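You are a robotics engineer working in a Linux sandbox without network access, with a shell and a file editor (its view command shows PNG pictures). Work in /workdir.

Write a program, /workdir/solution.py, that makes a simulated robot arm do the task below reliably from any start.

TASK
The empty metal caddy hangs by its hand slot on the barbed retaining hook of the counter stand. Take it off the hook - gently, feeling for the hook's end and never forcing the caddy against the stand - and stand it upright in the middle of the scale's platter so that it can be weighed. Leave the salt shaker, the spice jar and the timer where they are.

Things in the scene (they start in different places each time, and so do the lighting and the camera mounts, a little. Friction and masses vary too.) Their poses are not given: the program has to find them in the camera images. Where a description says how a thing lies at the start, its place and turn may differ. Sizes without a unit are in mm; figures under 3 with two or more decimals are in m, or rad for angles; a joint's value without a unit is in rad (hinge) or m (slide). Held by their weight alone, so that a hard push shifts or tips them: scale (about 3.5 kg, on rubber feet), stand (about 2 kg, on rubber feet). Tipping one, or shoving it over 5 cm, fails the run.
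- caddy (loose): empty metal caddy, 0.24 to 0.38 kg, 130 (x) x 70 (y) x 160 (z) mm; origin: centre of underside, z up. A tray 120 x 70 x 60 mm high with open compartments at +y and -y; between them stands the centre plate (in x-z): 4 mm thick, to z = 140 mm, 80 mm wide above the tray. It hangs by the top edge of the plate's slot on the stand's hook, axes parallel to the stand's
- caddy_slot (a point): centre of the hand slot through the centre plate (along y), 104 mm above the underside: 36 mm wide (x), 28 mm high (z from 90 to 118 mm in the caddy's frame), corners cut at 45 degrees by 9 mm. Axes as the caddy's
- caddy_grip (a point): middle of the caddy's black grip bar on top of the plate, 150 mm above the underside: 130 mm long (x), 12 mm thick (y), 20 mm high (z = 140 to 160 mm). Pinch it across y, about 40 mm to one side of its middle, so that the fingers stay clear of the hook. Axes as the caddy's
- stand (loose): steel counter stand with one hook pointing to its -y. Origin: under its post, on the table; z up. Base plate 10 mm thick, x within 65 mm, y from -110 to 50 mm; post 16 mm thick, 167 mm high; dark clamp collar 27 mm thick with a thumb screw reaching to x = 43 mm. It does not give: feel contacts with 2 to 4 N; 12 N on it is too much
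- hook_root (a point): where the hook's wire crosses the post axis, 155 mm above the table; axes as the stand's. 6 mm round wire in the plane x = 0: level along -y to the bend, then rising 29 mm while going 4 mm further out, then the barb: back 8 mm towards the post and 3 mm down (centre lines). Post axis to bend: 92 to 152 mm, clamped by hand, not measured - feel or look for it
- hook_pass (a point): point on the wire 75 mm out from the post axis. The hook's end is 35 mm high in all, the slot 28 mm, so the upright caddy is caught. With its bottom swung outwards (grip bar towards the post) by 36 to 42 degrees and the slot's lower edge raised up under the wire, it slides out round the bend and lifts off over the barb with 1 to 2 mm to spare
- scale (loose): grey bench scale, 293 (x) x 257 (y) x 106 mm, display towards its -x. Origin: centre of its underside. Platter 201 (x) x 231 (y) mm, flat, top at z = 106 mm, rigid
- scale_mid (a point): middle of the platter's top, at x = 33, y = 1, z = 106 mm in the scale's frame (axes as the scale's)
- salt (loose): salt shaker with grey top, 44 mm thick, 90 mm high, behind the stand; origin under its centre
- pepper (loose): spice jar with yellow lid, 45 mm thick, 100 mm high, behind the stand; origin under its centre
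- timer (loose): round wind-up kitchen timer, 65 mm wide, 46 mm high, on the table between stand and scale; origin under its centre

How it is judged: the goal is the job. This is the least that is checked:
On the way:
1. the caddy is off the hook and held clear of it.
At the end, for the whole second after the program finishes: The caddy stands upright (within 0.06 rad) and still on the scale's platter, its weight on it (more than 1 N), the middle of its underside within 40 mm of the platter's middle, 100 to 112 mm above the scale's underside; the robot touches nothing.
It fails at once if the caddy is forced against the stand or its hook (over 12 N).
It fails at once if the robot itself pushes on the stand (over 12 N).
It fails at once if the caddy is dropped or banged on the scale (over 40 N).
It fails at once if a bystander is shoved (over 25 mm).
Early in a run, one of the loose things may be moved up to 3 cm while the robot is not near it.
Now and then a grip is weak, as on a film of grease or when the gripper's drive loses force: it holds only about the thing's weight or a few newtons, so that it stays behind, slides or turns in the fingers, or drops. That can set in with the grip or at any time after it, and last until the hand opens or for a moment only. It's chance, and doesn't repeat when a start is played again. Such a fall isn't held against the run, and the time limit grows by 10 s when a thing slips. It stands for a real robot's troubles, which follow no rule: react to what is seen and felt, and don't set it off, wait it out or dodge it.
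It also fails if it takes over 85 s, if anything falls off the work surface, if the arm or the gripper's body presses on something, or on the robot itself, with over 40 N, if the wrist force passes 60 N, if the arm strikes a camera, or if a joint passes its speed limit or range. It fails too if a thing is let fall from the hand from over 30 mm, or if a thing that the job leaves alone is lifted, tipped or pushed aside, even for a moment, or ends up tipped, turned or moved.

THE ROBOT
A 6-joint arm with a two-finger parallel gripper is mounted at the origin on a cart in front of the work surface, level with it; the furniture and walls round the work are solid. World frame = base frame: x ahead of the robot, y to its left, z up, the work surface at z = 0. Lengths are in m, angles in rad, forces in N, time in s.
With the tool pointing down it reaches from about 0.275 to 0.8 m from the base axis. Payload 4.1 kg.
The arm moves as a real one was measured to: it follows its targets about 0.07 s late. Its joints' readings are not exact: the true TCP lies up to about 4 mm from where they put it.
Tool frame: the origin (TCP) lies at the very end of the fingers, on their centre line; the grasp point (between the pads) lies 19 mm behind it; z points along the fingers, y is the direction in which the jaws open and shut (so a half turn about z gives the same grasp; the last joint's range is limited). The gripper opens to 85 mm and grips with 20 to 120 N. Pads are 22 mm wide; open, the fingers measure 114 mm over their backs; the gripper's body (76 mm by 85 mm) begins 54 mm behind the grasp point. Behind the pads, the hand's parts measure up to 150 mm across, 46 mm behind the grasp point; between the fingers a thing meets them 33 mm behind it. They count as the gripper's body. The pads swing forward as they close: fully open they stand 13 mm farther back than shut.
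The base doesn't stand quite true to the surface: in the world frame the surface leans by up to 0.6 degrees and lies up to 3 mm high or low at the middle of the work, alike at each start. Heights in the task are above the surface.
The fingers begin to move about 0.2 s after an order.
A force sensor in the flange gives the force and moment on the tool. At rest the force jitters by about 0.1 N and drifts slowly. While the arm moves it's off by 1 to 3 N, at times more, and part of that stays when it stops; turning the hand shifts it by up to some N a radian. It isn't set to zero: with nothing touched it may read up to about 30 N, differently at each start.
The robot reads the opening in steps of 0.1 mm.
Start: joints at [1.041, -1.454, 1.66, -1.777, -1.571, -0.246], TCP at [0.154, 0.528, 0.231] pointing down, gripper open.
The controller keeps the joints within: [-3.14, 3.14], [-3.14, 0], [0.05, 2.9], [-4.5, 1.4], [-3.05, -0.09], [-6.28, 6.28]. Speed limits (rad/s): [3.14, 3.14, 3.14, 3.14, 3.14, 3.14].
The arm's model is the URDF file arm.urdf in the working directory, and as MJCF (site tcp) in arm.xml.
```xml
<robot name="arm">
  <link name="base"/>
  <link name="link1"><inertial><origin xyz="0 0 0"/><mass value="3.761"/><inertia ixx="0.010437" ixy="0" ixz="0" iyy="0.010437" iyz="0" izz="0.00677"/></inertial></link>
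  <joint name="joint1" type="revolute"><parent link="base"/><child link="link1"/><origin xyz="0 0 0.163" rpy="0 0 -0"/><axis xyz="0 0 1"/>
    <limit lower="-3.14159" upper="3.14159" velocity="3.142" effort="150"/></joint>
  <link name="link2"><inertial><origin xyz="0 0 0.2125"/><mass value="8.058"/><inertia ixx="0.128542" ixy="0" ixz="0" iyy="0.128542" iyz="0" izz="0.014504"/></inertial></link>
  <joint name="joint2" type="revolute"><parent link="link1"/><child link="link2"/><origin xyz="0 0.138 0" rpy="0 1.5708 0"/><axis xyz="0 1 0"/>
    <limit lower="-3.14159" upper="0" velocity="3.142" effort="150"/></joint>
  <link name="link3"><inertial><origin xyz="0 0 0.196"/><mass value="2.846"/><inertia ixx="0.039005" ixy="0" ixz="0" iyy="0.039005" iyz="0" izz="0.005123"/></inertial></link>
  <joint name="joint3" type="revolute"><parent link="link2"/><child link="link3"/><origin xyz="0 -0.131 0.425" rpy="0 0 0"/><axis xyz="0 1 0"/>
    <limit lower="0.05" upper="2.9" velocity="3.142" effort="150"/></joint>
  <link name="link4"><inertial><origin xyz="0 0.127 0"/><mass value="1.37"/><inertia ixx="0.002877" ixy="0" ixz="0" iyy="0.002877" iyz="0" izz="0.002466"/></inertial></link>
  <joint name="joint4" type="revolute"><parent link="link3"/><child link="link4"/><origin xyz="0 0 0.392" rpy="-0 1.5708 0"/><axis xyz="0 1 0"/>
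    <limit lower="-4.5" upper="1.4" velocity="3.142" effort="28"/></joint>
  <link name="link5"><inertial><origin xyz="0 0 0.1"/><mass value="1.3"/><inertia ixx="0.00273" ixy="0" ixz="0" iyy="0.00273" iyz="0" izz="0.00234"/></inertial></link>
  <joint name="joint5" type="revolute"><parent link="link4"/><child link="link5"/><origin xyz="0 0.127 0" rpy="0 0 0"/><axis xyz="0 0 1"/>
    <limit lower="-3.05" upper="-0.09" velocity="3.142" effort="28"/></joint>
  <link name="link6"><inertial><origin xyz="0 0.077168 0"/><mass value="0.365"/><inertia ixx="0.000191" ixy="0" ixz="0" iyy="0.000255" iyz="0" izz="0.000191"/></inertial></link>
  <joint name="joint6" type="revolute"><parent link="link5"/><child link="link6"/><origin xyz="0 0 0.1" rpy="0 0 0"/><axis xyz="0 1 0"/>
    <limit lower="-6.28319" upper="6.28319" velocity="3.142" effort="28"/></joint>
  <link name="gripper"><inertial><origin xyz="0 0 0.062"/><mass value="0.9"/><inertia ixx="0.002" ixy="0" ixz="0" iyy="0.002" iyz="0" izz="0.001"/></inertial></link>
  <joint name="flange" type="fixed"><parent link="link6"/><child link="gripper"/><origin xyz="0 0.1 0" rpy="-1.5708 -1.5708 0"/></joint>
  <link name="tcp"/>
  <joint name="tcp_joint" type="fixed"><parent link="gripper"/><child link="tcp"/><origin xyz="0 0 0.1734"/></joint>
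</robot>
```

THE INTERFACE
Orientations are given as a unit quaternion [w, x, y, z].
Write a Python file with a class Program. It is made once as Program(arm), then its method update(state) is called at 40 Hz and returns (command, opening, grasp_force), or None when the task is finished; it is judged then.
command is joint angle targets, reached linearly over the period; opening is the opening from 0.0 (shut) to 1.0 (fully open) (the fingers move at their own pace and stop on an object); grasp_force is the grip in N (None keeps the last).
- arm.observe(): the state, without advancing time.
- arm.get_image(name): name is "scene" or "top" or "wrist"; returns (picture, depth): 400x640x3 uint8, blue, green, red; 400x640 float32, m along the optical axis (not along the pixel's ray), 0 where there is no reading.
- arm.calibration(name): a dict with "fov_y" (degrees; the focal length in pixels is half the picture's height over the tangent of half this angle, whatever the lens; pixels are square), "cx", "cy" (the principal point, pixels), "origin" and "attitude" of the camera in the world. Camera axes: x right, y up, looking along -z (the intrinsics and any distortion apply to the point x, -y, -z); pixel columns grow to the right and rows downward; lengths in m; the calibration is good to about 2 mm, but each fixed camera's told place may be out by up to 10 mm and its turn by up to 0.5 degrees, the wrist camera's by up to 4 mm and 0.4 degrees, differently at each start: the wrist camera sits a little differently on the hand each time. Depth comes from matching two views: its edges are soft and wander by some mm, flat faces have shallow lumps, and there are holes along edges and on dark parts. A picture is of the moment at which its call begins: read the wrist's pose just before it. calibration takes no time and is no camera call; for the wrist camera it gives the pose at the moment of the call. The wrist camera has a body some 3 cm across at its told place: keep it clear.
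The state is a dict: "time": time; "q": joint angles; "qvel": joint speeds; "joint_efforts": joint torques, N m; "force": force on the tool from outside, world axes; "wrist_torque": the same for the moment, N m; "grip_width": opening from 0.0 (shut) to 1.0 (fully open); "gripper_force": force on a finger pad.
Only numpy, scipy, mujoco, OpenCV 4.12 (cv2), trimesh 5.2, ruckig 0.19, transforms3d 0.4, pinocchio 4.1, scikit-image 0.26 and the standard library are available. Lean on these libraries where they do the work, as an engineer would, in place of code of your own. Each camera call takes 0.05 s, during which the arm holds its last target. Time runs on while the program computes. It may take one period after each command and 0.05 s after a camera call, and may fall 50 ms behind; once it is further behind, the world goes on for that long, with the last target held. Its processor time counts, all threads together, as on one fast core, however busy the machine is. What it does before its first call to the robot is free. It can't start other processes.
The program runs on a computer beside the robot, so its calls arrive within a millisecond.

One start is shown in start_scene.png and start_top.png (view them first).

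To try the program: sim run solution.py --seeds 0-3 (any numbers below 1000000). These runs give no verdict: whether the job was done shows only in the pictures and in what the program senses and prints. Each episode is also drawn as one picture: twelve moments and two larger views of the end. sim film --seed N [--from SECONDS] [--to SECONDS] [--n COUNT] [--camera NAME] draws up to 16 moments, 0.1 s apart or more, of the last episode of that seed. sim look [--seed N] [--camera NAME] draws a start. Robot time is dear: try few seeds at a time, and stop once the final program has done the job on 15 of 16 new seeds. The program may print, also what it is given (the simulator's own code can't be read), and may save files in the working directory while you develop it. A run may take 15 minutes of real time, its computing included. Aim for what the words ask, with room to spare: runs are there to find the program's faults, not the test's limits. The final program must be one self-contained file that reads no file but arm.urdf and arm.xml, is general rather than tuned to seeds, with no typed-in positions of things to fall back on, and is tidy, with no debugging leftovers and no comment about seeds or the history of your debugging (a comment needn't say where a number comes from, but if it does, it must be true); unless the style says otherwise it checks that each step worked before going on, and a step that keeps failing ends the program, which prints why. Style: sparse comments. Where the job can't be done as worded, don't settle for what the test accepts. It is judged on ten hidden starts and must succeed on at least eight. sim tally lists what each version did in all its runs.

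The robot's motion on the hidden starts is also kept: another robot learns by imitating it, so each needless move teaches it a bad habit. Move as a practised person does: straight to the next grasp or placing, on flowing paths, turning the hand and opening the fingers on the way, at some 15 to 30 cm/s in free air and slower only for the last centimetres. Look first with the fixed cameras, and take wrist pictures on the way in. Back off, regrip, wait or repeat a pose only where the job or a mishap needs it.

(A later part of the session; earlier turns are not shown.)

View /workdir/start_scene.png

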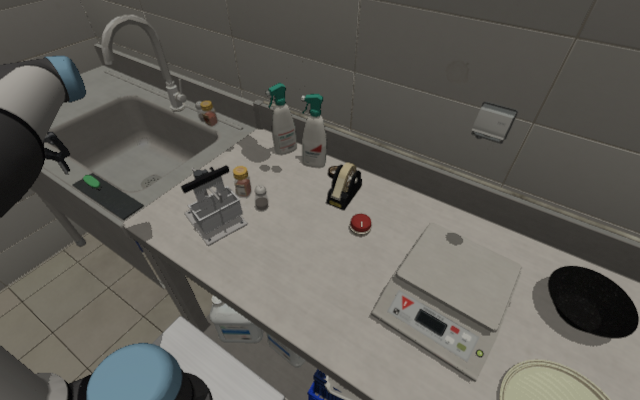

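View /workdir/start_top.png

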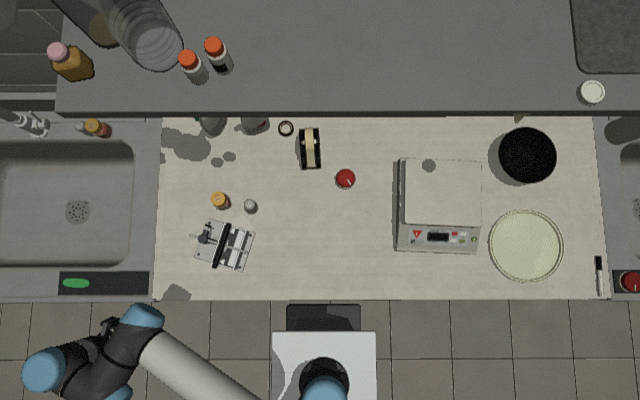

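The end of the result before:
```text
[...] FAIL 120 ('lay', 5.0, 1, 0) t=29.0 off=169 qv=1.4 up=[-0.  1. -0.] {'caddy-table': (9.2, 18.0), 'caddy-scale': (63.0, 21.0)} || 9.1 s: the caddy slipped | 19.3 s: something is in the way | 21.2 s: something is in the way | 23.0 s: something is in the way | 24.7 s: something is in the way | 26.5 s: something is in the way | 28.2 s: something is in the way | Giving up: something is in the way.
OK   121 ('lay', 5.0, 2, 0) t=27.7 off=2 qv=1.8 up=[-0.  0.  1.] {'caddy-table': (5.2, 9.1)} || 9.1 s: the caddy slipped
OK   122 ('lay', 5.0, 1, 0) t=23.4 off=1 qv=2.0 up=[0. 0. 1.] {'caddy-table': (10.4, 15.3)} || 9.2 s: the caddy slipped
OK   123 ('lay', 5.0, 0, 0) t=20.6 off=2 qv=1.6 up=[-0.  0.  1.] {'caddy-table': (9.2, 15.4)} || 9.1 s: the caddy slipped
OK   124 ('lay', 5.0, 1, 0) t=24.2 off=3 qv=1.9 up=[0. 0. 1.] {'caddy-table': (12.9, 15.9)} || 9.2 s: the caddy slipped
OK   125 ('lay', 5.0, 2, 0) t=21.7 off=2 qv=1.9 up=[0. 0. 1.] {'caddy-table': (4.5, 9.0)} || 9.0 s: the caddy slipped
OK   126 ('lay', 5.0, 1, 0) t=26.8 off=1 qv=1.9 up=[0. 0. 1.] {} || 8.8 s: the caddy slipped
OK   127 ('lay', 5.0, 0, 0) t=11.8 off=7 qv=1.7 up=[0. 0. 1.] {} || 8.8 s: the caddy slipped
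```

```bash
cd /workdir && wc -l solution.py && sed -n 1,480p solution.py
```

```bash
cd /workdir && sed -n 480,1000p solution.py
```

```text
1018 solution.py
"""Take the caddy off its barbed hook and stand it in the middle of the scale's platter.

Poses are 4x4 matrices in metres; boxes and model outlines are given in millimetres.
"""
from collections import deque
from itertools import product

import cv2
import mujoco
import numpy as np
from scipy.cluster.hierarchy import fclusterdata
from scipy.spatial import cKDTree
from scipy.spatial.transform import Rotation

cv2.setNumThreads(1)
inv, norm = np.linalg.inv, np.linalg.norm

MM = 1e-3
DT = 0.025
UP = np.array([0.0, 0.0, 1.0])
WORKSPACE = (270, -650), (800, 600)
ATTEMPTS = 7
LAST_START = 65.0  # no new attempt after this time, s
JOINT_SPEED = 2.6
WRIST_REACH = 0.27, 0.73  # the wrist is 273 mm behind the TCP
PACE = 0.18  # mean speed of a stroke in free air, m/s
TURN_PACE = 0.6  # rad/s
FIRM_GRIP, LIGHT_GRIP = 100.0, 25.0
AJAR = 0.55
STANDOFF = 70 * MM
LOOK_HEIGHT = 0.31
CRUISE = 50 * MM  # underside above the platter
TILT = np.radians(48)  # leaves 3.5 mm each side at the barb; the tray allows it near the hook's end
SLOT_HEIGHT = 104 * MM
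HANGING_HEIGHT = 144 * MM
PLATTER_HEIGHT = 106 * MM
PLATTER_HALF = np.array([100.5, 115.5]) * MM


class Mishap(Exception):
    """A step did not work, but may when tried again."""


# ---------------------------------------------------------------- geometry

def pose(p=(0, 0, 0), R=np.eye(3)):
    T = np.eye(4)
    T[:3, :3], T[:3, 3] = R, p
    return T


def posed(p=(0, 0, 0), yaw=0.0, tilt=0.0, roll=0.0):
    return pose(p, Rotation.from_euler("ZXY", [yaw, tilt, roll]).as_matrix())


def rotation(vector):
    return Rotation.from_rotvec(vector).as_matrix()


def turn_between(start, end):
    return Rotation.from_matrix(end[:3, :3] @ start[:3, :3].T).as_rotvec()


def mismatch(a, b):
    return max(norm(a[:3, 3] - b[:3, 3]), 50 * MM * norm(turn_between(a, b)))


def heading(vector):
    return np.arctan2(vector[1], vector[0])


def levelled(T, up):
    """The pose turned by the least that points its z along up."""
    return pose(T[:3, 3], Rotation.align_vectors([up], [T[:3, 2]])[0].as_matrix() @ T[:3, :3])


def apply(T, points):
    return points @ T[:3, :3].T + T[:3, 3]


def local(T, points):
    return (points - T[:3, 3]) @ T[:3, :3]


def lowest(caddy):
    return apply(caddy, CADDY_CORNERS)[:, 2].min()


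def inside(points, low, high):
    return np.all((points > np.multiply(low, MM)) & (points < np.multiply(high, MM)), axis=-1)


class Boxes:
    """Surface of axis-aligned boxes."""

    def __init__(self, *boxes):
        faces = []
        for corners, axis, side in product(np.array(boxes) * MM, range(3), range(2)):
            face = corners.copy()
            face[:, axis] = corners[side, axis]
            faces.append([*face, np.eye(3)[axis] * (2 * side - 1)])
        self.low, self.high, self.normal = np.array(faces, np.float32).transpose(1, 0, 2)

    def offsets(self, points, eye):
        """Distance and direction of each point from the nearest face turned to the eye."""
        seen = np.sum((eye - self.low) * self.normal, axis=1) > 0
        p = np.ascontiguousarray(points.T, np.float32)[:, None]
        gaps = p - np.clip(p, self.low[seen].T[..., None], self.high[seen].T[..., None])
        gap = gaps[:, (gaps * gaps).sum(0).argmin(0), np.arange(len(points))].T
        distance = norm(gap, axis=1) + 1e-9
        return distance, gap / distance[:, None]


class Wire:
    """Surface of a round wire along a polyline."""

    def __init__(self, radius, *corners):
        corners = np.array(corners) * MM
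        self.radius, self.start, self.span = radius * MM, corners[:-1], np.diff(corners, axis=0)
        self.centre_line = np.linspace(corners[:-1], corners[1:], 60).reshape(-1, 3)

    def offsets(self, points, eye):
        p = points[:, None] - self.start
        along = np.clip(np.sum(p * self.span, 2) / np.sum(self.span ** 2, 1), 0, 1)
        gaps = p - along[..., None] * self.span
        gap = gaps[np.arange(len(points)), (gaps * gaps).sum(2).argmin(1)]
        distance = norm(gap, axis=1) + 1e-9
        return distance - self.radius, gap / distance[:, None]


# The caddy's frame has its origin in the middle of the slot, the hook's at the bend.
CADDY = Boxes([(-65, -6, 36), (65, 6, 56)], [(-40, -2, -44), (40, 2, 36)],
              [(-60, -2, -104), (60, 2, -44)], [(-60, -35, -104), (60, 35, -100)],
              [(-60, -35, -104), (60, -32, -42)], [(-60, 32, -104), (60, 35, -42)],
              [(-60, -35, -104), (-57.5, 35, -42)], [(57.5, -35, -104), (60, 35, -42)])
CADDY_BOX = np.array([(-66, -38, -105), (66, 38, 58)])
CADDY_CORNERS = np.array([*product((-60, 60), (-35, 35), (-104, -42)),
                          *product((-65, 65), (-6, 6), (56,))]) * MM
CADDY_CORE = np.array([*product(range(-55, 56, 10), (0,), (48,)),
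                       *product((-45, 0, 45), (-22, 22), (-102,)),
                       *product((-30, 30), (0,), (-70, -25, 20))]) * MM
RESTING_TURNS = (0, 0), (90, 0), (106, 0), (0, 88)  # tilt and roll, degrees
HOOK = Wire(3, (0, 220, 0), (0, 0, 0), (0, -4, 29), (0, 4, 26))
OPEN_PADS = Boxes([(-11, 42.5, -51.5), (11, 50, -13)], [(-11, -50, -51.5), (11, -42.5, -13)])
HAND_BOXES = [((-16, -60, -56), (16, 60, 3)), ((-45, -80, -200), (45, 80, -52)),
              ((45, -5, -170), (95, 40, -120))]
SCALE_BOX = (-185, -133, -120), (185, 133, 7)

# Grasps are poses of the tool in the caddy's frame. The usual one is on the side away from
# the thumb screw, with the camera over the hook. A caddy lying on its end is pinched near
# the bar's end; one lying on its side, across the plate's edges with the fingers wide open.
HALF_TURN = posed(yaw=np.pi)
BAR_GRASP = posed(np.array([-40, 0, 27]) * MM, tilt=np.pi)
END_GRASPS = [posed(np.array([-45, 0, 46]) * MM, tilt=np.pi, roll=lean) @ pose(19 * MM * UP)
              for lean in np.radians([55, 80])]
SIDE_GRASPS = [posed(-6 * MM * UP, np.pi / 2, np.pi, lean) @ pose(25 * MM * UP)
               for lean in np.radians([68, 82])]
GRASPS = [(side @ grasp, opening) for side in (np.eye(4), HALF_TURN) for grasp, opening in (
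    *product((BAR_GRASP, *END_GRASPS), [AJAR]), *product(SIDE_GRASPS, [1.0]))]


def mid_passage(up):
    """How far (mm) beyond the bend the tilted slot has the most room, at a height above it."""
    return np.interp(up, (0, 15, 21, 27, 42), (0, -1.8, 0, 3.2, 8))


# ---------------------------------------------------------------- seeing

class View:
    """One camera picture as a grid of points; a wrist picture is halved and rid of the hand."""

    def __init__(self, picture, depth, calibration, shift=0.0, hand=None):
        w, x, y, z = calibration["attitude"]
        self.eye = calibration["origin"] + shift
        self.camera = pose(self.eye, Rotation.from_quat([x, y, z, w]).as_matrix() * [1, -1, -1])
        self.hand = hand
        focal = depth.shape[0] / 2 / np.tan(np.radians(calibration["fov_y"]) / 2)
        u = np.float32((np.arange(depth.shape[1]) - calibration["cx"]) / focal)
        v = np.float32((np.arange(depth.shape[0]) - calibration["cy"]) / focal)
        self.grey = cv2.cvtColor(picture, cv2.COLOR_BGR2GRAY)
        self.valid, self.ground = depth > 0, np.False_
        if hand is not None:
            step = cv2.morphologyEx(depth, cv2.MORPH_GRADIENT, np.ones((3, 3)))[::2, ::2]
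            depth, u, v, self.grey = depth[::2, ::2].copy(), u[::2], v[::2], self.grey[::2, ::2]
            self.valid = step < 0.06 * depth
        self.grid, self.u, self.v = cv2.merge([depth * u, depth * v[:, None], depth]), u, v
        if hand is not None:
            self.valid &= ~(self.mask(hand, *HAND_BOXES[0]) | self.mask(hand, *HAND_BOXES[1]))

    def mask(self, frame, low, high):
        """Pixels whose points lie in a box of the given frame."""
        points = cv2.transform(self.grid, (inv(frame) @ self.camera)[:3] / MM)
        return (cv2.inRange(points, np.float64(low), np.float64(high)) > 0) & self.valid

    def layer(self, table, low, high):
        """Pixels over the workspace between two heights (mm) above the table."""
        return self.mask(table, (*WORKSPACE[0], low), (*WORKSPACE[1], high))

    def mark_ground(self, table, platter):
        self.ground = self.mask(table, (-2000, -2000, -2000), (2000, 2000, 7))
        self.ground |= self.mask(platter, *SCALE_BOX)

    def points(self, mask, count=4000):
        chosen = np.flatnonzero(mask)
        return apply(self.camera, self.grid.reshape(-1, 3)[chosen[::len(chosen) // count + 1]])

    def crop(self, frame, low, high, count=4000):
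        return self.points(self.mask(frame, low, high), count)

    def depth_behind(self, points):
        """How far the picture sees past each point; NaN for a point outside the picture."""
        x, y, z = local(self.camera, points).T
        column, row = np.searchsorted(self.u, x / z), np.searchsorted(self.v, y / z)
        framed = (column > 0) & (column < len(self.u)) & (row > 0) & (row < len(self.v))
        return np.where(framed, self.grid[row * framed, column * framed, 2] - z, np.nan)


def patches(mask, least):
    """Connected parts of a mask, largest first."""
    _, labels, stats, _ = cv2.connectedComponentsWithStats(cv2.dilate(np.uint8(mask), np.ones((3, 3))))
    for label in 1 + np.argsort(-stats[1:, cv2.CC_STAT_AREA])[:6]:
        part = (labels == label) & mask
        if np.count_nonzero(part) >= least:
            yield part


def clusters(points, gap, least):
    """Groups of points more than a gap apart, largest first."""
    if len(points) >= least:
        labels = fclusterdata(points, gap, criterion="distance")
        counts = np.bincount(labels)
        for label in np.argsort(-counts)[:np.sum(counts >= least)]:
            yield points[labels == label]


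def fit(model, T, points, eye, scales, free=(1, 1, 1, 1, 1, 1)):
    """Robust ICP of a model to points; returns the pose and the points' distances from it."""
    free, lever = np.flatnonzero(free), 0.05
    for scale in scales:
        p = local(T, points)
        distance, normal = model.offsets(p, local(T, eye))
        weight = 1 / (1 + (distance / (scale * MM)) ** 2) ** 2
        J = np.c_[normal, np.cross(p, normal) / lever][:, free]
        step = np.zeros(6)
        step[free] = np.linalg.solve((J.T * weight) @ J + 0.5 * np.eye(len(free)),
                                     J.T @ (weight * distance))
        T = T @ pose(step[:3], rotation(step[3:] / lever))
    return T, np.abs(distance)


def fit_plane(points):
    """Frame on the nearly level plane that most of the points lie on."""
    if len(points) < 50:
        raise Mishap("the surface is not in sight")
    A = np.c_[points[:, :2], np.ones(len(points))]
    plane = np.array([0, 0, np.median(points[:, 2])])
    for band in (12, 6, 4):
        near = np.abs(A @ plane - points[:, 2]) < band * MM
        plane = np.linalg.lstsq(A[near], points[near, 2], rcond=None)[0]
    return pose(plane[2] * UP, rotation([plane[1], -plane[0], 0]))


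def find_table(view):
    return fit_plane(view.points(view.layer(pose(), -40, 40), 2500))


def find_camera_shift(view, hand):
    """Error in the wrist camera's told place, in tool axes, from the open pads."""
    points = view.crop(hand, (-18, -55, -44), (18, 55, -20), 800)
    pads, distance = fit(OPEN_PADS, hand, points, view.eye, np.geomspace(4, 0.7, 8), (1, 1, 0, 0, 0, 0))
    heels = local(pads, view.crop(pads, (-8, -49, -58), (8, 49, -44)))
    heels = heels[np.abs(heels[:, 1]) > 44 * MM, 2]
    if np.sum(distance < MM) < 100 or len(heels) < 15:
        return np.zeros(3)
    return -local(hand, pads[:3, 3]) - (np.median(heels) + 51.5 * MM) * UP


def dark_pixels(view, table):
    return view.grey < 0.7 * np.median(view.grey[view.layer(table, -10, 10)])


def find_hanging_caddy(view, table):
    """Rough pose from the black bar, turned so that the post is on its +y side."""
    high = view.points(view.layer(table, 178, 215) & dark_pixels(view, table), 300)
    for points in clusters(local(table, high), 0.022, 25):
        dx, dy, *middle = cv2.fitLine(np.float32(points[:, :2]), cv2.DIST_L1, 0, 1e-4, 1e-3).ravel()
        caddy = posed([*middle, HANGING_HEIGHT], heading([dx, dy]))
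        p = local(caddy, points)
        along = p[np.abs(p[:, 1]) < 10 * MM, 0]
        if len(along) < 0.6 * len(p) or not 0.06 < np.ptp(along) < 0.16:
            continue
        caddy = table @ caddy @ pose([(along.min() + along.max()) / 2, 0, 0])
        across = local(caddy, view.crop(caddy, (-50, -110, -5), (50, 110, 28)))[:, 1]
        return caddy if np.sum(across > 25 * MM) >= np.sum(across < -25 * MM) else caddy @ HALF_TURN
    return None


def fit_caddy(view, guesses, reach=10):
    """The caddy's best pose within about reach (mm) of any of the guesses, or None."""
    scales = np.r_[np.geomspace(reach / 2, 1.5, 4 + reach // 3), 1.5]
    best, most = None, 0
    for guess in guesses:
        mask = view.mask(guess, CADDY_BOX[0] - reach, CADDY_BOX[1] + reach) & ~view.ground
        points = view.points(mask, 700)
        if len(points) < 100:
            continue
        caddy, distance = fit(CADDY, guess, points, view.eye, scales)
        p, good = local(caddy, points), distance < 2 * MM
        near, on_bar = inside(p, *CADDY_BOX).sum(), np.sum(good & (p[:, 2] > 36 * MM))
        score = (2 * good.sum() - near) * np.count_nonzero(mask) / len(points)
        if good.sum() > max(80, 0.75 * near) and on_bar >= 4 and score > most:
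            seen_through = np.sum(view.depth_behind(apply(caddy, CADDY_CORE)) > 8 * MM)
            if seen_through <= 3 and lowest(caddy) > -12 * MM:
                best, most = caddy, score
    return best


def guess_fallen(view, table, platter):
    """The resting poses, on table or platter, whose outline lies nearest to the seen points."""
    points = view.points(view.layer(table, 0, 280) & ~view.ground, 5000)
    if len(points) < 100:
        return []
    spots = np.unique(np.round(local(table, points) * [1, 1, 0] / 0.016), axis=0) * 0.016
    spots = apply(table, spots)
    on_scale = np.all(np.abs(local(platter, spots)[:, :2]) < PLATTER_HALF, axis=1)
    spots[on_scale, 2] = platter[2, 3]
    tree, outline, found = cKDTree(points), np.vstack([CADDY_CORE, CADDY_CORNERS]), []
    for (tilt, roll), yaw in product(np.radians(RESTING_TURNS), np.radians(range(0, 360, 20))):
        rest = posed(yaw=yaw, tilt=tilt, roll=roll)
        rest = pose(-lowest(rest) * UP) @ rest
        gaps = tree.query(spots[:, None] + apply(rest, outline), distance_upper_bound=0.025)[0]
        misfit = np.minimum(gaps, 0.025).mean(1)
        found.append((misfit.min(), pose(spots[misfit.argmin()]) @ rest))
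    return [caddy for _, caddy in sorted(found, key=lambda entry: entry[0])[:20]]


def guess_hook(view, caddy):
    """Rough pose of the bend from the barb's top, seen beyond the hanging caddy."""
    barb = view.crop(caddy, (-18, -130, 28), (18, -11, 50))
    if len(barb) < 6:
        raise Mishap("the hook's end is not in sight")
    return posed(np.median(barb, axis=0) - 30 * MM * UP, heading(caddy[:3, 0]))


def fit_hook(view, guess, caddy):
    points = view.crop(guess, (-9, -15, -8), (9, 72, 40), 500)
    points = points[~inside(local(caddy, points), (-70, -8, -50), (70, 8, 70))]
    if len(points) < 30:
        return None
    hook, distance = fit(HOOK, guess, points, view.eye, np.geomspace(4, 1, 9), (1, 1, 1, 0, 0, 1))
    return hook if np.mean(distance < 1.5 * MM) > 0.6 else None


def find_platter(view, table):
    """Middle of the platter's top, from a picture that shows all of it."""
    for part in patches(view.layer(table, 99, 113), 500):
        points = local(table, view.points(part & (cv2.blur(np.float32(part), (5, 5)) > 0.5)))
        middle, size, angle = cv2.minAreaRect(np.float32(points[:, :2]))
        if np.abs(np.sort(size) - 2 * PLATTER_HALF).max() < 25 * MM:
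            x, y, _ = apply(table, np.r_[middle, PLATTER_HEIGHT])
            return posed([x, y, PLATTER_HEIGHT], np.radians(angle + 90 * (size[0] > size[1])))
    return None


def refine_platter(view, guess):
    """Shift a guess by the least that brings all the platter's visible points onto it."""
    part = next(patches(view.mask(guess, (-165, -180, -12), (165, 180, 12)), 1500), None)
    if part is None:
        return None
    top = guess @ fit_plane(local(guess, view.points(part, 2000)))
    flat = view.points(part & view.mask(top, (-165, -180, -2.5), (165, 180, 2.5)))
    low, high = np.percentile(local(top, flat)[:, :2], (0.3, 99.7), axis=0)
    bounds = np.sort([high - PLATTER_HALF, low + PLATTER_HALF], axis=0)
    return top @ pose([*np.clip(0, *bounds), 0])


# ---------------------------------------------------------------- moving

class Kinematics:
    def __init__(self):
        self.model = mujoco.MjModel.from_xml_path("arm.xml")
        self.data = mujoco.MjData(self.model)

    def forward(self, q):
        self.data.qpos[:] = q
        mujoco.mj_kinematics(self.model, self.data)
        return pose(self.data.site_xpos[0], self.data.site_xmat[0].reshape(3, 3))

    def inverse(self, target, q):
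        J = np.zeros((6, 6))
        for _ in range(3):
            T = self.forward(q)
            mujoco.mj_comPos(self.model, self.data)
            mujoco.mj_jacSite(self.model, self.data, J[:3], J[3:], 0)
            error = np.r_[target[:3, 3] - T[:3, 3], turn_between(T, target)]
            q = q + np.linalg.solve(J.T @ J + 1e-6 * np.eye(6), J.T @ error)
        return np.clip(q, self.model.jnt_range[:, 0] + 0.02, self.model.jnt_range[:, 1] - 0.02)


class Path:
    """A pose over time: overlapping minimum-jerk strokes plus a steady creep."""

    def __init__(self, start):
        self.base, self.strokes, self.creep, self.now = start, [], np.zeros(3), 0.0

    def at(self, time):
        p, R = self.base[:3, 3], self.base[:3, :3]
        for shift, turn, start, duration in self.strokes:
            s = min(max((time - start) / duration, 0), 1)
            share = s ** 3 * (10 - 15 * s + 6 * s * s)
            p, R = p + share * shift, rotation(share * turn) @ R
        return pose(p, R)

    @property
    def here(self):
        return self.at(self.now)

    @property
    def goal(self):
        return self.at(np.inf)

    @property
    def left(self):
        return max([start + duration - self.now for *_, start, duration in self.strokes], default=0)

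    def advance(self):
        self.now += DT
        self.base = pose(self.creep * DT) @ self.base
        if self.left < -DT:
            self.base, self.strokes = self.goal, []

    def add(self, shift, duration, delay=0.0, turn=np.zeros(3)):
        self.strokes.append((shift, turn, self.now + delay, duration))

    def to(self, target, duration=0.6, delay=0.0):
        """Add a stroke to a pose, stretched if it would be too fast; returns its duration."""
        goal = self.goal
        shift, turn = target[:3, 3] - goal[:3, 3], turn_between(goal, target)
        duration = max(duration, norm(shift) / PACE, norm(turn) / TURN_PACE)
        self.add(shift, duration, delay, turn)
        return duration

    def reframe(self, offset):
        """Follow the frame at an offset from the one followed so far."""
        here = self.here
        self.base = pose(self.base[:3, 3] + here[:3, :3] @ offset[:3, 3], self.base[:3, :3] @ offset[:3, :3])

    def brake(self):
        """Replace the plan by the second half of a short stroke."""
        before, here = self.at(self.now - DT), self.here
        speed, spin = (here[:3, 3] - before[:3, 3]) / DT, turn_between(before, here) / DT
        time = max(DT, norm(speed) / 1.5, norm(spin) / 7)
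        shift, turn = speed * time / 1.875, spin * time / 1.875
        self.base = pose(here[:3, 3] - shift, rotation(-turn) @ here[:3, :3])
        self.strokes, self.creep = [(2 * shift, 2 * turn, self.now - time, 2 * time)], np.zeros(3)


# ---------------------------------------------------------------- the job

class Program:
    """Steps are generators that yield once a period. The path steers the caddy's frame,
    and self.grasp, the tool's pose in that frame, turns it into the hand's path."""

    def __init__(self, arm):
        self.arm = arm
        self.kinematics = Kinematics()
        self.steps = self.run()
        self.wrenches = deque(maxlen=12)
        self.opening, self.force = 1.0, FIRM_GRIP
        self.grasp = self.pinched = BAR_GRASP
        self.camera_shift = np.zeros(3)
        self.holding = self.watching = self.firm = self.resumed = False
        self.calm_from, self.guard_from = 0.0, np.inf
        self.swing = 0.0
        self.state = self.path = self.q = None
        self.table = self.caddy = self.hook = self.platter = None

    def update(self, state):
        self.state = state
        self.wrenches.append(np.r_[state["force"], state["wrist_torque"]])
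```

```text
        self.wrenches.append(np.r_[state["force"], state["wrist_torque"]])
        try:
            next(self.steps)
        except StopIteration:
            return None
        self.path.advance()
        step = self.kinematics.inverse(self.path.here @ self.grasp, self.q) - self.q
        self.q = self.q + step / max(1, np.abs(step).max() / (JOINT_SPEED * DT))
        return self.q, self.opening, self.force

    def run(self):
        self.q = np.array(self.state["q"])
        self.path = Path(self.hand @ inv(self.grasp))
        for _ in range(ATTEMPTS):
            try:
                yield from self.attempt()
                print("The caddy stands on the platter.")
                return
            except Mishap as reason:
                trouble = str(reason)
                print(f"{self.state['time']:.1f} s: {trouble}")
            self.watching, self.guard_from = False, np.inf
            self.path.brake()
            if self.is_on_hook:
                # If the fingers' drive comes back, it must not snap the caddy against the hook.
                self.force = LIGHT_GRIP
            yield from self.wait(self.path.left + 0.2)
            if self.state["time"] > LAST_START:
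                break
        print(f"Giving up: {trouble}.")

    def attempt(self):
        if self.caddy is None:
            self.survey()
            yield from self.reach()
            yield from self.pinch()
        elif self.holding:
            yield from self.take_stock()
        if not self.holding:
            view = yield from self.search()
            if self.is_placed():
                return
            yield from self.come_over(view)
            yield from self.pinch()
        self.force = FIRM_GRIP
        if self.is_on_hook:
            yield from self.unhook()
        else:
            yield from self.raise_clear()
        yield from self.carry()
        yield from self.set_down()
        yield from self.let_go()

    # -- sensing and waiting

    @property
    def hand(self):
        return self.kinematics.forward(self.state["q"])

    @property
    def carried(self):
        return self.hand @ inv(self.grasp)

    @property
    def is_shut(self):
        return self.state["grip_width"] < 0.07

    @property
    def is_squeezing(self):
        return self.state["gripper_force"] > self.force / 2

    @property
    def is_on_hook(self):
        return self.holding and self.is_hooked(self.carried)

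    @property
    def was_lying(self):
        return self.pinched[2, 2] > -0.9

    def set_grasp(self, grasp):
        self.path.reframe(self.grasp @ inv(grasp))
        self.grasp = grasp

    def is_hooked(self, caddy):
        wire = local(caddy, apply(self.hook, HOOK.centre_line))
        return inside(wire, (-21, -6, -17), (21, 6, 17)).any()

    def is_placed(self):
        caddy = inv(self.platter) @ self.caddy
        foot = apply(caddy, -SLOT_HEIGHT * UP)
        return caddy[2, 2] > np.cos(0.04) and norm(foot[:2]) < 20 * MM and abs(foot[2]) < 5 * MM

    def fixed_view(self, name):
        return View(*self.arm.get_image(name), self.arm.calibration(name))

    def wrist_view(self):
        # The arm halts for the call, which is felt as a jolt.
        self.calm_from = max(self.calm_from, self.path.now + 0.4)
        hand = self.kinematics.forward(self.arm.observe()["q"])
        calibration = self.arm.calibration("wrist")
        view = View(*self.arm.get_image("wrist"), calibration, hand[:3, :3] @ self.camera_shift, hand)
        if self.table is not None:
            view.mark_ground(self.table, self.platter)
        return view

    def change(self, samples=1):
        """Force and moment now, less their level a moment ago."""
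        past = np.array(self.wrenches)
        return past[-samples:].mean(0) - np.median(past[:-4], axis=0)

    def is_jolted(self):
        """Whether the moment leaves its trend; it is much less noisy than the force."""
        moments = np.array(self.wrenches)[:, 3:] @ self.hand[:3, :3]
        step = moments[-2:].mean(0) - moments[-7:-4].mean(0)
        step[0] -= moments[-7:-4, 0].mean() - moments[-12:-9, 0].mean()
        return np.any(np.abs(step) > (0.3, 0.1, 0.1))

    def tick(self):
        yield
        if self.path.now > self.guard_from and norm(self.change(2)[:3]) > (6 if self.is_on_hook else 15):
            raise Mishap("something is in the way")
        if not self.watching:
            return
        slackened, self.firm = self.firm and not self.is_squeezing, self.is_squeezing
        if self.is_shut or (slackened and self.is_on_hook):
            raise Mishap("the grip gave way")
        if slackened or (self.path.now > self.calm_from and self.is_jolted()):
            self.check_grasp()

    def watch(self, delay):
        """Look out for slips and bumps once the caddy's weight has been taken up."""
        self.watching, self.firm = True, self.is_squeezing
        self.calm_from = self.guard_from = self.path.now + delay

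    def wait(self, time):
        end = self.path.now + time
        while self.path.now < end - 1e-6:
            yield from self.tick()

    def finish(self, early=0.0):
        yield from self.wait(self.path.left - early)

    def follow_slip(self, view, caddy):
        """Take over where the caddy is between the pads; returns how far it has slipped."""
        was, seen = inv(self.grasp), inv(view.hand) @ caddy
        turn = rotation(turn_between(was, seen) * [0, 1, 0])
        held = pose([seen[0, 3], was[1, 3], seen[2, 3]], turn @ was[:3, :3])
        self.set_grasp(inv(held))
        return mismatch(was, held)

    def check_grasp(self):
        """A slip ends the attempt on the hook; in free air the path makes up for the sag."""
        view = self.wrist_view()
        caddy = fit_caddy(view, [view.hand @ inv(self.grasp)])
        if caddy is None:
            raise Mishap("the caddy slipped")
        on_hook, height = self.is_on_hook, lowest(self.path.goal)
        if self.follow_slip(view, caddy) > 2 * MM:
            if on_hook or self.is_on_hook:
                raise Mishap("the caddy slipped")
            self.path.add(max(0, height - lowest(self.path.goal)) * UP, 0.4)
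        return view

    def find_in_hand(self):
        """Look for the caddy anywhere between the fingers."""
        view = self.wrist_view()
        caddy = fit_caddy(view, [view.hand @ inv(self.grasp)])
        if caddy is None:
            angles = np.radians([0, -18, 18, -36, 36])
            caddy = fit_caddy(view, [
                view.hand @ posed((slide - 19 * MM) * UP, 0, tilt, roll) @ pose(19 * MM * UP) @ inv(self.pinched)
                for slide, roll, tilt in product((0, 15 * MM), angles, angles)], 18)
        if caddy is None:
            raise Mishap("the caddy can't be made out between the fingers")
        self.follow_slip(view, caddy)
        return caddy

    def check_hook(self):
        view = self.check_grasp()
        hook = fit_hook(view, self.hook, view.hand @ inv(self.grasp))
        if hook is not None:
            self.hook = hook

    # -- taking hold

    def survey(self):
        calibration = self.arm.calibration("wrist")
        self.camera_shift = find_camera_shift(View(*self.arm.get_image("wrist"), calibration), self.hand)
        caddy = None
        for name in ("top", "scene"):
            view = self.fixed_view(name)
            table = find_table(view)
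            if caddy is None:
                caddy = find_hanging_caddy(view, table)
            if self.platter is None:
                self.platter = find_platter(view, table)
            if caddy is not None and self.platter is not None:
                self.caddy = posed([*caddy[:2, 3], HANGING_HEIGHT], heading(caddy[:3, 0]))
                return
        raise Mishap("the caddy or the scale is not in sight")

    def reach(self):
        duration = self.path.to(pose(STANDOFF * UP) @ self.caddy)
        self.opening = AJAR
        yield from self.wait(0.82 * duration)
        view = self.wrist_view()
        self.table = find_table(view)
        rough = find_hanging_caddy(view, self.table)
        caddy = None if rough is None else fit_caddy(view, [rough], 24)
        if caddy is None:
            raise Mishap("the wrist camera does not see the caddy")
        self.caddy = caddy

    def pinch(self):
        down = STANDOFF * (self.caddy @ self.grasp)[:3, 2]
        self.path.to(pose(-down) @ self.caddy)
        self.path.add(down, 1.1)
        self.guard_from = self.path.now
        yield from self.wait(0.4)
        view = self.wrist_view()
        rolls = [0] if self.hook is None else np.radians([0, -14, 14])
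        caddy = fit_caddy(view, [self.caddy @ posed(roll=roll) for roll in rolls])
        if caddy is None or mismatch(self.at_rest(caddy), self.caddy) > 7 * MM:
            raise Mishap("the caddy is not where it was")
        self.caddy = self.at_rest(caddy)
        self.path.to(self.caddy, self.path.left)
        yield
        if self.hook is None:
            self.hook = fit_hook(view, guess_hook(view, caddy), caddy)
            if self.hook is None:
                raise Mishap("the hook can't be made out")
            yield
            self.choose_swing(view)
        yield from self.wait(self.path.left - 0.32)
        self.opening, self.force, self.guard_from = 0.0, FIRM_GRIP, np.inf
        yield from self.finish()
        if self.is_hooked(caddy):
            view = self.fixed_view("top")
            platter = find_platter(view, find_table(view))
            if platter is not None:
                self.platter = platter
        end = self.path.now + 1.0
        while not self.is_squeezing and self.path.now < end:
            yield
        if self.is_shut or not self.is_squeezing:
            raise Mishap("the fingers have no firm hold of the bar")
        self.holding, self.resumed = True, False
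        self.pinched = self.grasp
        self.find_in_hand()

    # -- off the hook

    def on_hook(self, out, up, tilt):
        """Caddy pose with the slot so far (mm) beyond and above the bend."""
        return self.hook @ posed([0, -out * MM, up * MM], self.swing * tilt / TILT, -tilt)

    def choose_swing(self, view):
        """The least sideways swing that keeps the tilted tray clear of things beside the hook."""
        things = view.crop(self.hook, (-110, -150, -125), (110, -10, -15), 1500)
        sweep = [(-12, 1, 0.8 * TILT), (8, 0, TILT), (0, 20, TILT), (8, 45, TILT)]
        room = {}
        for self.swing in np.radians([0, -7, 7, -14, 14]):
            p = np.vstack([local(self.on_hook(*place), things) for place in sweep])
            gaps = np.max(np.maximum(CADDY_CORNERS[0] - p, p - CADDY_CORNERS[7]), axis=1)
            room[self.swing] = np.sort(np.r_[gaps, np.ones(3)])[2]
            if room[self.swing] > 4 * MM:
                break
        self.swing = max(room, key=room.get)

    def hook_place(self, caddy):
        seen = inv(self.hook) @ caddy
        return -seen[1, 3] / MM, seen[2, 3] / MM, np.arctan2(seen[1, 2], seen[2, 2])

    def at_rest(self, caddy):
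        """The pose that a caddy swinging on the level wire swings about; any other pose as it is."""
        if self.hook is None or not self.is_hooked(caddy):
            return caddy
        out, up, _ = self.hook_place(caddy)
        return self.on_hook(out, -11, 0) if up < 0 else caddy

    def unhook(self):
        out, up, tilt = self.hook_place(self.path.here)
        if up < 9:
            yield from self.slide_out(out, max(0, tilt))
            yield from self.feel_for_end()
        elif tilt < 0.8 * TILT:
            # Perched on top of the barb after a slip, it is already past the narrows.
            self.path.to(self.on_hook(out + 4, up + 9, tilt), 0.8)
            yield from self.finish()
        yield from self.lift_over_barb()

    def slide_out(self, out, tilt):
        ahead = max(0, 1 - tilt / TILT)
        self.path.to(self.on_hook(min(out, 1 - 13 * ahead), 4 * ahead, tilt), 0.6)
        self.path.to(self.on_hook(1, 0.5, TILT), 0.7 + 1.2 * ahead, 0.2)
        self.watch(0.55)
        yield from self.wait(0.45)
        self.check_hook()
        self.path.to(self.on_hook(1, 0.5, TILT), 0.4)
        yield from self.finish(0.25)
        self.check_hook()
        self.path.to(self.on_hook(3, 0.5, TILT), 0.35)

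    def feel_for_end(self):
        """Creep outwards until the slot's top edge touches the rising wire."""
        self.path.creep = -7 * MM * self.hook[:3, 1]
        yield from self.finish(0.1)
        while self.change()[3:] @ self.hook[:3, 0] < 0.18:
            if self.hook_place(self.path.here)[0] > 12:
                raise Mishap("the hook's end was not felt where it was seen")
            self.calm_from = self.path.now + 0.1
            yield from self.tick()
        self.path.brake()
        out, up, _ = self.hook_place(self.carried)
        error = out - (7.9 + 0.14 * up)
        if abs(error) > 2.5:
            raise Mishap("the caddy touched before the hook's end")
        self.hook = self.hook @ pose([0, -error * MM, 0])

    def lift_over_barb(self):
        start = self.hook_place(self.path.here)[1]
        for out, up, duration, delay in (
                (-1.8, 0.5, 0.6, 0), (-1.8, 19.5, 1.1, 0.05), (5, 42, 0.9, 0.7), (35, 100, 1.1, 1.05)):
            if start > max(up, 6):
                out, up = mid_passage(start), start
            self.path.to(self.on_hook(out, up, TILT), duration, delay)
        self.watch(0.6)
        self.check_grasp()
        yield from self.wait(1.35)
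        self.check_grasp()
        if self.is_on_hook:
            raise Mishap("the caddy is still on the hook")
        yield from self.wait(0.05)

    # -- onto the scale

    def lowest_corner(self, caddy):
        return min(CADDY_CORNERS, key=lambda corner: self.platter[:3, 2] @ caddy[:3, :3] @ corner)

    def over_platter(self, caddy, height):
        """Where a caddy turned like this one must come down to end up flat in the middle."""
        up = self.platter[:3, 2]
        lean = (levelled(caddy, up) - caddy)[:3, :3] @ self.lowest_corner(caddy)
        return pose(self.platter[:3, 3] + (SLOT_HEIGHT + height) * up + lean, caddy[:3, :3])

    def righted(self):
        """The path's goal turned so that the caddy, as it was first pinched, is upright."""
        slip = self.grasp @ inv(self.pinched)
        return levelled(self.path.goal @ slip, self.platter[:3, 2]) @ inv(slip)

    def carry(self):
        turned = self.righted()
        above = self.over_platter(turned, CRUISE)
        if self.was_lying:
            # The hand will lean far over once the caddy is righted, and must then point outwards.
            yaw = heading(above[:3, 3]) - 0.3 - heading((turned @ self.grasp)[:3, 2])
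            turned = posed(yaw=yaw) @ self.path.goal
        self.path.to(pose(self.path.goal[:3, 3], turned[:3, :3]))
        self.path.to(pose(above[:3, 3], turned[:3, :3]), 1.2)
        yield from self.finish(0.18 * self.path.left)
        platter = refine_platter(self.check_grasp(), self.platter)
        if platter is not None:
            self.platter = platter
        elif not self.was_lying:
            raise Mishap("the platter is not where it was")

    def set_down(self):
        duration = self.path.to(self.over_platter(self.righted(), CRUISE))
        yield from self.wait(duration - 0.6)
        self.path.to(self.over_platter(self.righted(), 3 * MM), 0.9)
        yield from self.finish(0.2)
        self.watching, self.guard_from = False, np.inf
        self.path.creep = -9 * MM * UP
        yield from self.finish(0.05)
        while self.change()[2] < 2.5 and lowest(inv(self.platter) @ self.path.here) > -4 * MM:
            yield
        self.path.brake()
        for _ in range(4):
            caddy = inv(self.platter) @ self.find_in_hand()
            if lowest(caddy) > 3 * MM:
                raise Mishap("the caddy has not come down on the platter")
            if caddy[2, 2] > np.cos(0.04):
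                return
            yield from self.roll_flat()
        raise Mishap("the caddy won't stand flat")

    def roll_flat(self):
        """Roll a caddy that has turned in the fingers about the edge it stands on."""
        grasp = self.grasp
        self.set_grasp(pose(-self.lowest_corner(self.path.goal)) @ grasp)
        self.path.to(levelled(self.path.goal, self.platter[:3, 2]), 1.3)
        yield from self.finish()
        self.set_grasp(grasp)

    def release(self):
        width = self.state["grip_width"]
        self.caddy, self.holding = self.carried, False
        self.opening = AJAR if width < 0.4 else 1.0
        end = self.path.now + 1.0
        while self.state["grip_width"] < min(width + 0.22, 0.99) and self.path.now < end:
            yield
        tool = self.hand[:3, 2]
        self.path.add(-STANDOFF * (0.6 + 0.4 * abs(tool[2])) * tool, 0.75)
        yield from self.finish()

    def let_go(self):
        yield from self.release()
        view = self.wrist_view()
        caddy = fit_caddy(view, [self.caddy])
        if caddy is not None:
            self.caddy = caddy
        if caddy is None or not self.is_placed():
            raise Mishap("the caddy does not stand where it was put")

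    # -- after a mishap

    def take_stock(self):
        """See what has become of the caddy; if it has slipped on the hook, hang it up to grip anew."""
        if self.is_shut:
            self.holding = False
            return
        caddy = self.find_in_hand()
        if not self.is_hooked(caddy):
            return
        if self.is_squeezing and not self.resumed and mismatch(caddy, self.hand @ inv(self.pinched)) < 7 * MM:
            self.resumed = True
            return
        if self.is_squeezing or self.hook_place(caddy)[1] < 12:
            yield from self.hang_back()
        yield from self.release()

    def hang_back(self):
        out, up, tilt = self.hook_place(self.path.here)
        self.guard_from = self.path.now + 0.8
        if up > 6:
            up += 0.8 * max(0, out - mid_passage(up))
            self.path.to(self.on_hook(mid_passage(up), up, TILT), 0.9)
            for height in np.linspace(up, 1, 5)[1:]:
                self.path.to(self.on_hook(mid_passage(height), height, TILT), 0.6, self.path.left - 0.3)
        else:
            self.path.to(self.on_hook(min(out, 0), 0, tilt), 0.9)
        yield from self.finish()
        self.find_in_hand()
        out = min(out, -25)
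        self.path.to(self.on_hook(out, 2, 0), 0.4 + 1.8 * tilt)
        yield from self.finish()
        self.find_in_hand()
        self.guard_from = np.inf
        self.path.to(self.on_hook(out, -9.5, 0))
        yield from self.finish()

    def search(self):
        if self.opening == 0:
            yield from self.release()
        last = self.path.goal @ self.grasp
        spots = [self.caddy[:3, 3]]
        if self.hook is not None:
            halfway = (self.hook[:3, 3] + self.platter[:3, 3]) / 2
            spots += [halfway - [0.1, 0, 0], halfway + [0.04, 0, 0], self.platter[:3, 3], self.hook[:3, 3]]
        self.set_grasp(BAR_GRASP)
        self.path.add(max(0, LOOK_HEIGHT - 0.02 - last[2, 3]) * UP, 0.7)
        yield from self.wait(0.3)
        for x, y, _ in spots:
            tool = levelled(pose([x, y, LOOK_HEIGHT], last[:3, :3]), -UP)
            self.path.to(tool @ inv(self.grasp))
            yield from self.finish()
            view = self.wrist_view()
            caddy = self.recognise(view)
            if caddy is not None:
                self.caddy = self.at_rest(caddy)
                return view
        raise Mishap("the caddy is nowhere to be seen")

    def recognise(self, view):
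        self.table = find_table(view)
        platter = refine_platter(view, self.platter)
        self.platter = self.platter if platter is None else platter
        view.mark_ground(self.table, self.platter)
        guesses = [self.caddy, find_hanging_caddy(view, self.table)]
        if self.hook is not None:
            guesses += [self.on_hook(-15, -11, 0), self.on_hook(5, 19, 0.35)]
        caddy = fit_caddy(view, [guess for guess in guesses if guess is not None], 24)
        if caddy is None:
            caddy = fit_caddy(view, guess_fallen(view, self.table, self.platter), 24)
        if caddy is None or np.isnan(view.depth_behind(apply(caddy, CADDY_CORE))).sum() > 2:
            return None
        bar = view.mask(caddy, (-67, -8, 38), (67, 8, 58))
        if 2 * np.sum(bar & dark_pixels(view, self.table)) <= bar.sum():
            return None
        if self.hook is not None and caddy[:3, 0] @ self.hook[:3, 0] < 0:
            caddy = caddy @ HALF_TURN
        return caddy

    def come_over(self, view):
        """Choose a grasp from above that is clear of everything else, and go to its standoff."""
        hanging = self.hook is None or self.is_hooked(self.caddy)
        others = view.points(view.valid & ~view.mask(self.caddy, CADDY_BOX[0] - 4, CADDY_BOX[1] + 4), 30000)
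        others = others[others[:, 2] > 12 * MM]

        def cost(option):
            grasp, opening = option
            tool = self.caddy @ grasp
            tips, wrist = apply(tool, np.outer([-13 * opening ** 2, -273], UP) * MM)
            p = local(tool, others)
            blocked = sum(inside(p, (*low[:2], -400), high).sum() for low, high in HAND_BOXES) > 4
            reachable = WRIST_REACH[0] < norm(wrist[:2]) < WRIST_REACH[1]
            if blocked or not reachable or tool[2, 2] > -0.72 or local(self.table, tips)[2] < 9 * MM:
                return np.inf
            return norm(turn_between(view.hand, tool)) + 3 * grasp[2, 2]

        grasp, opening = (BAR_GRASP, AJAR) if hanging else min(GRASPS, key=cost)
        if not hanging and cost((grasp, opening)) == np.inf:
            raise Mishap("there is no room to grasp the caddy where it lies")
        self.opening = opening
        self.set_grasp(grasp)
        over = pose(-STANDOFF * (self.caddy @ grasp)[:3, 2]) @ self.caddy
        drop = max(0, (self.path.goal @ grasp)[2, 3] - (over @ grasp)[2, 3])
        duration = self.path.to(pose(drop * UP) @ over)
        self.guard_from = self.path.now
        self.path.to(over, 0.8, duration - 0.4)
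        yield from self.finish(0.3)
```

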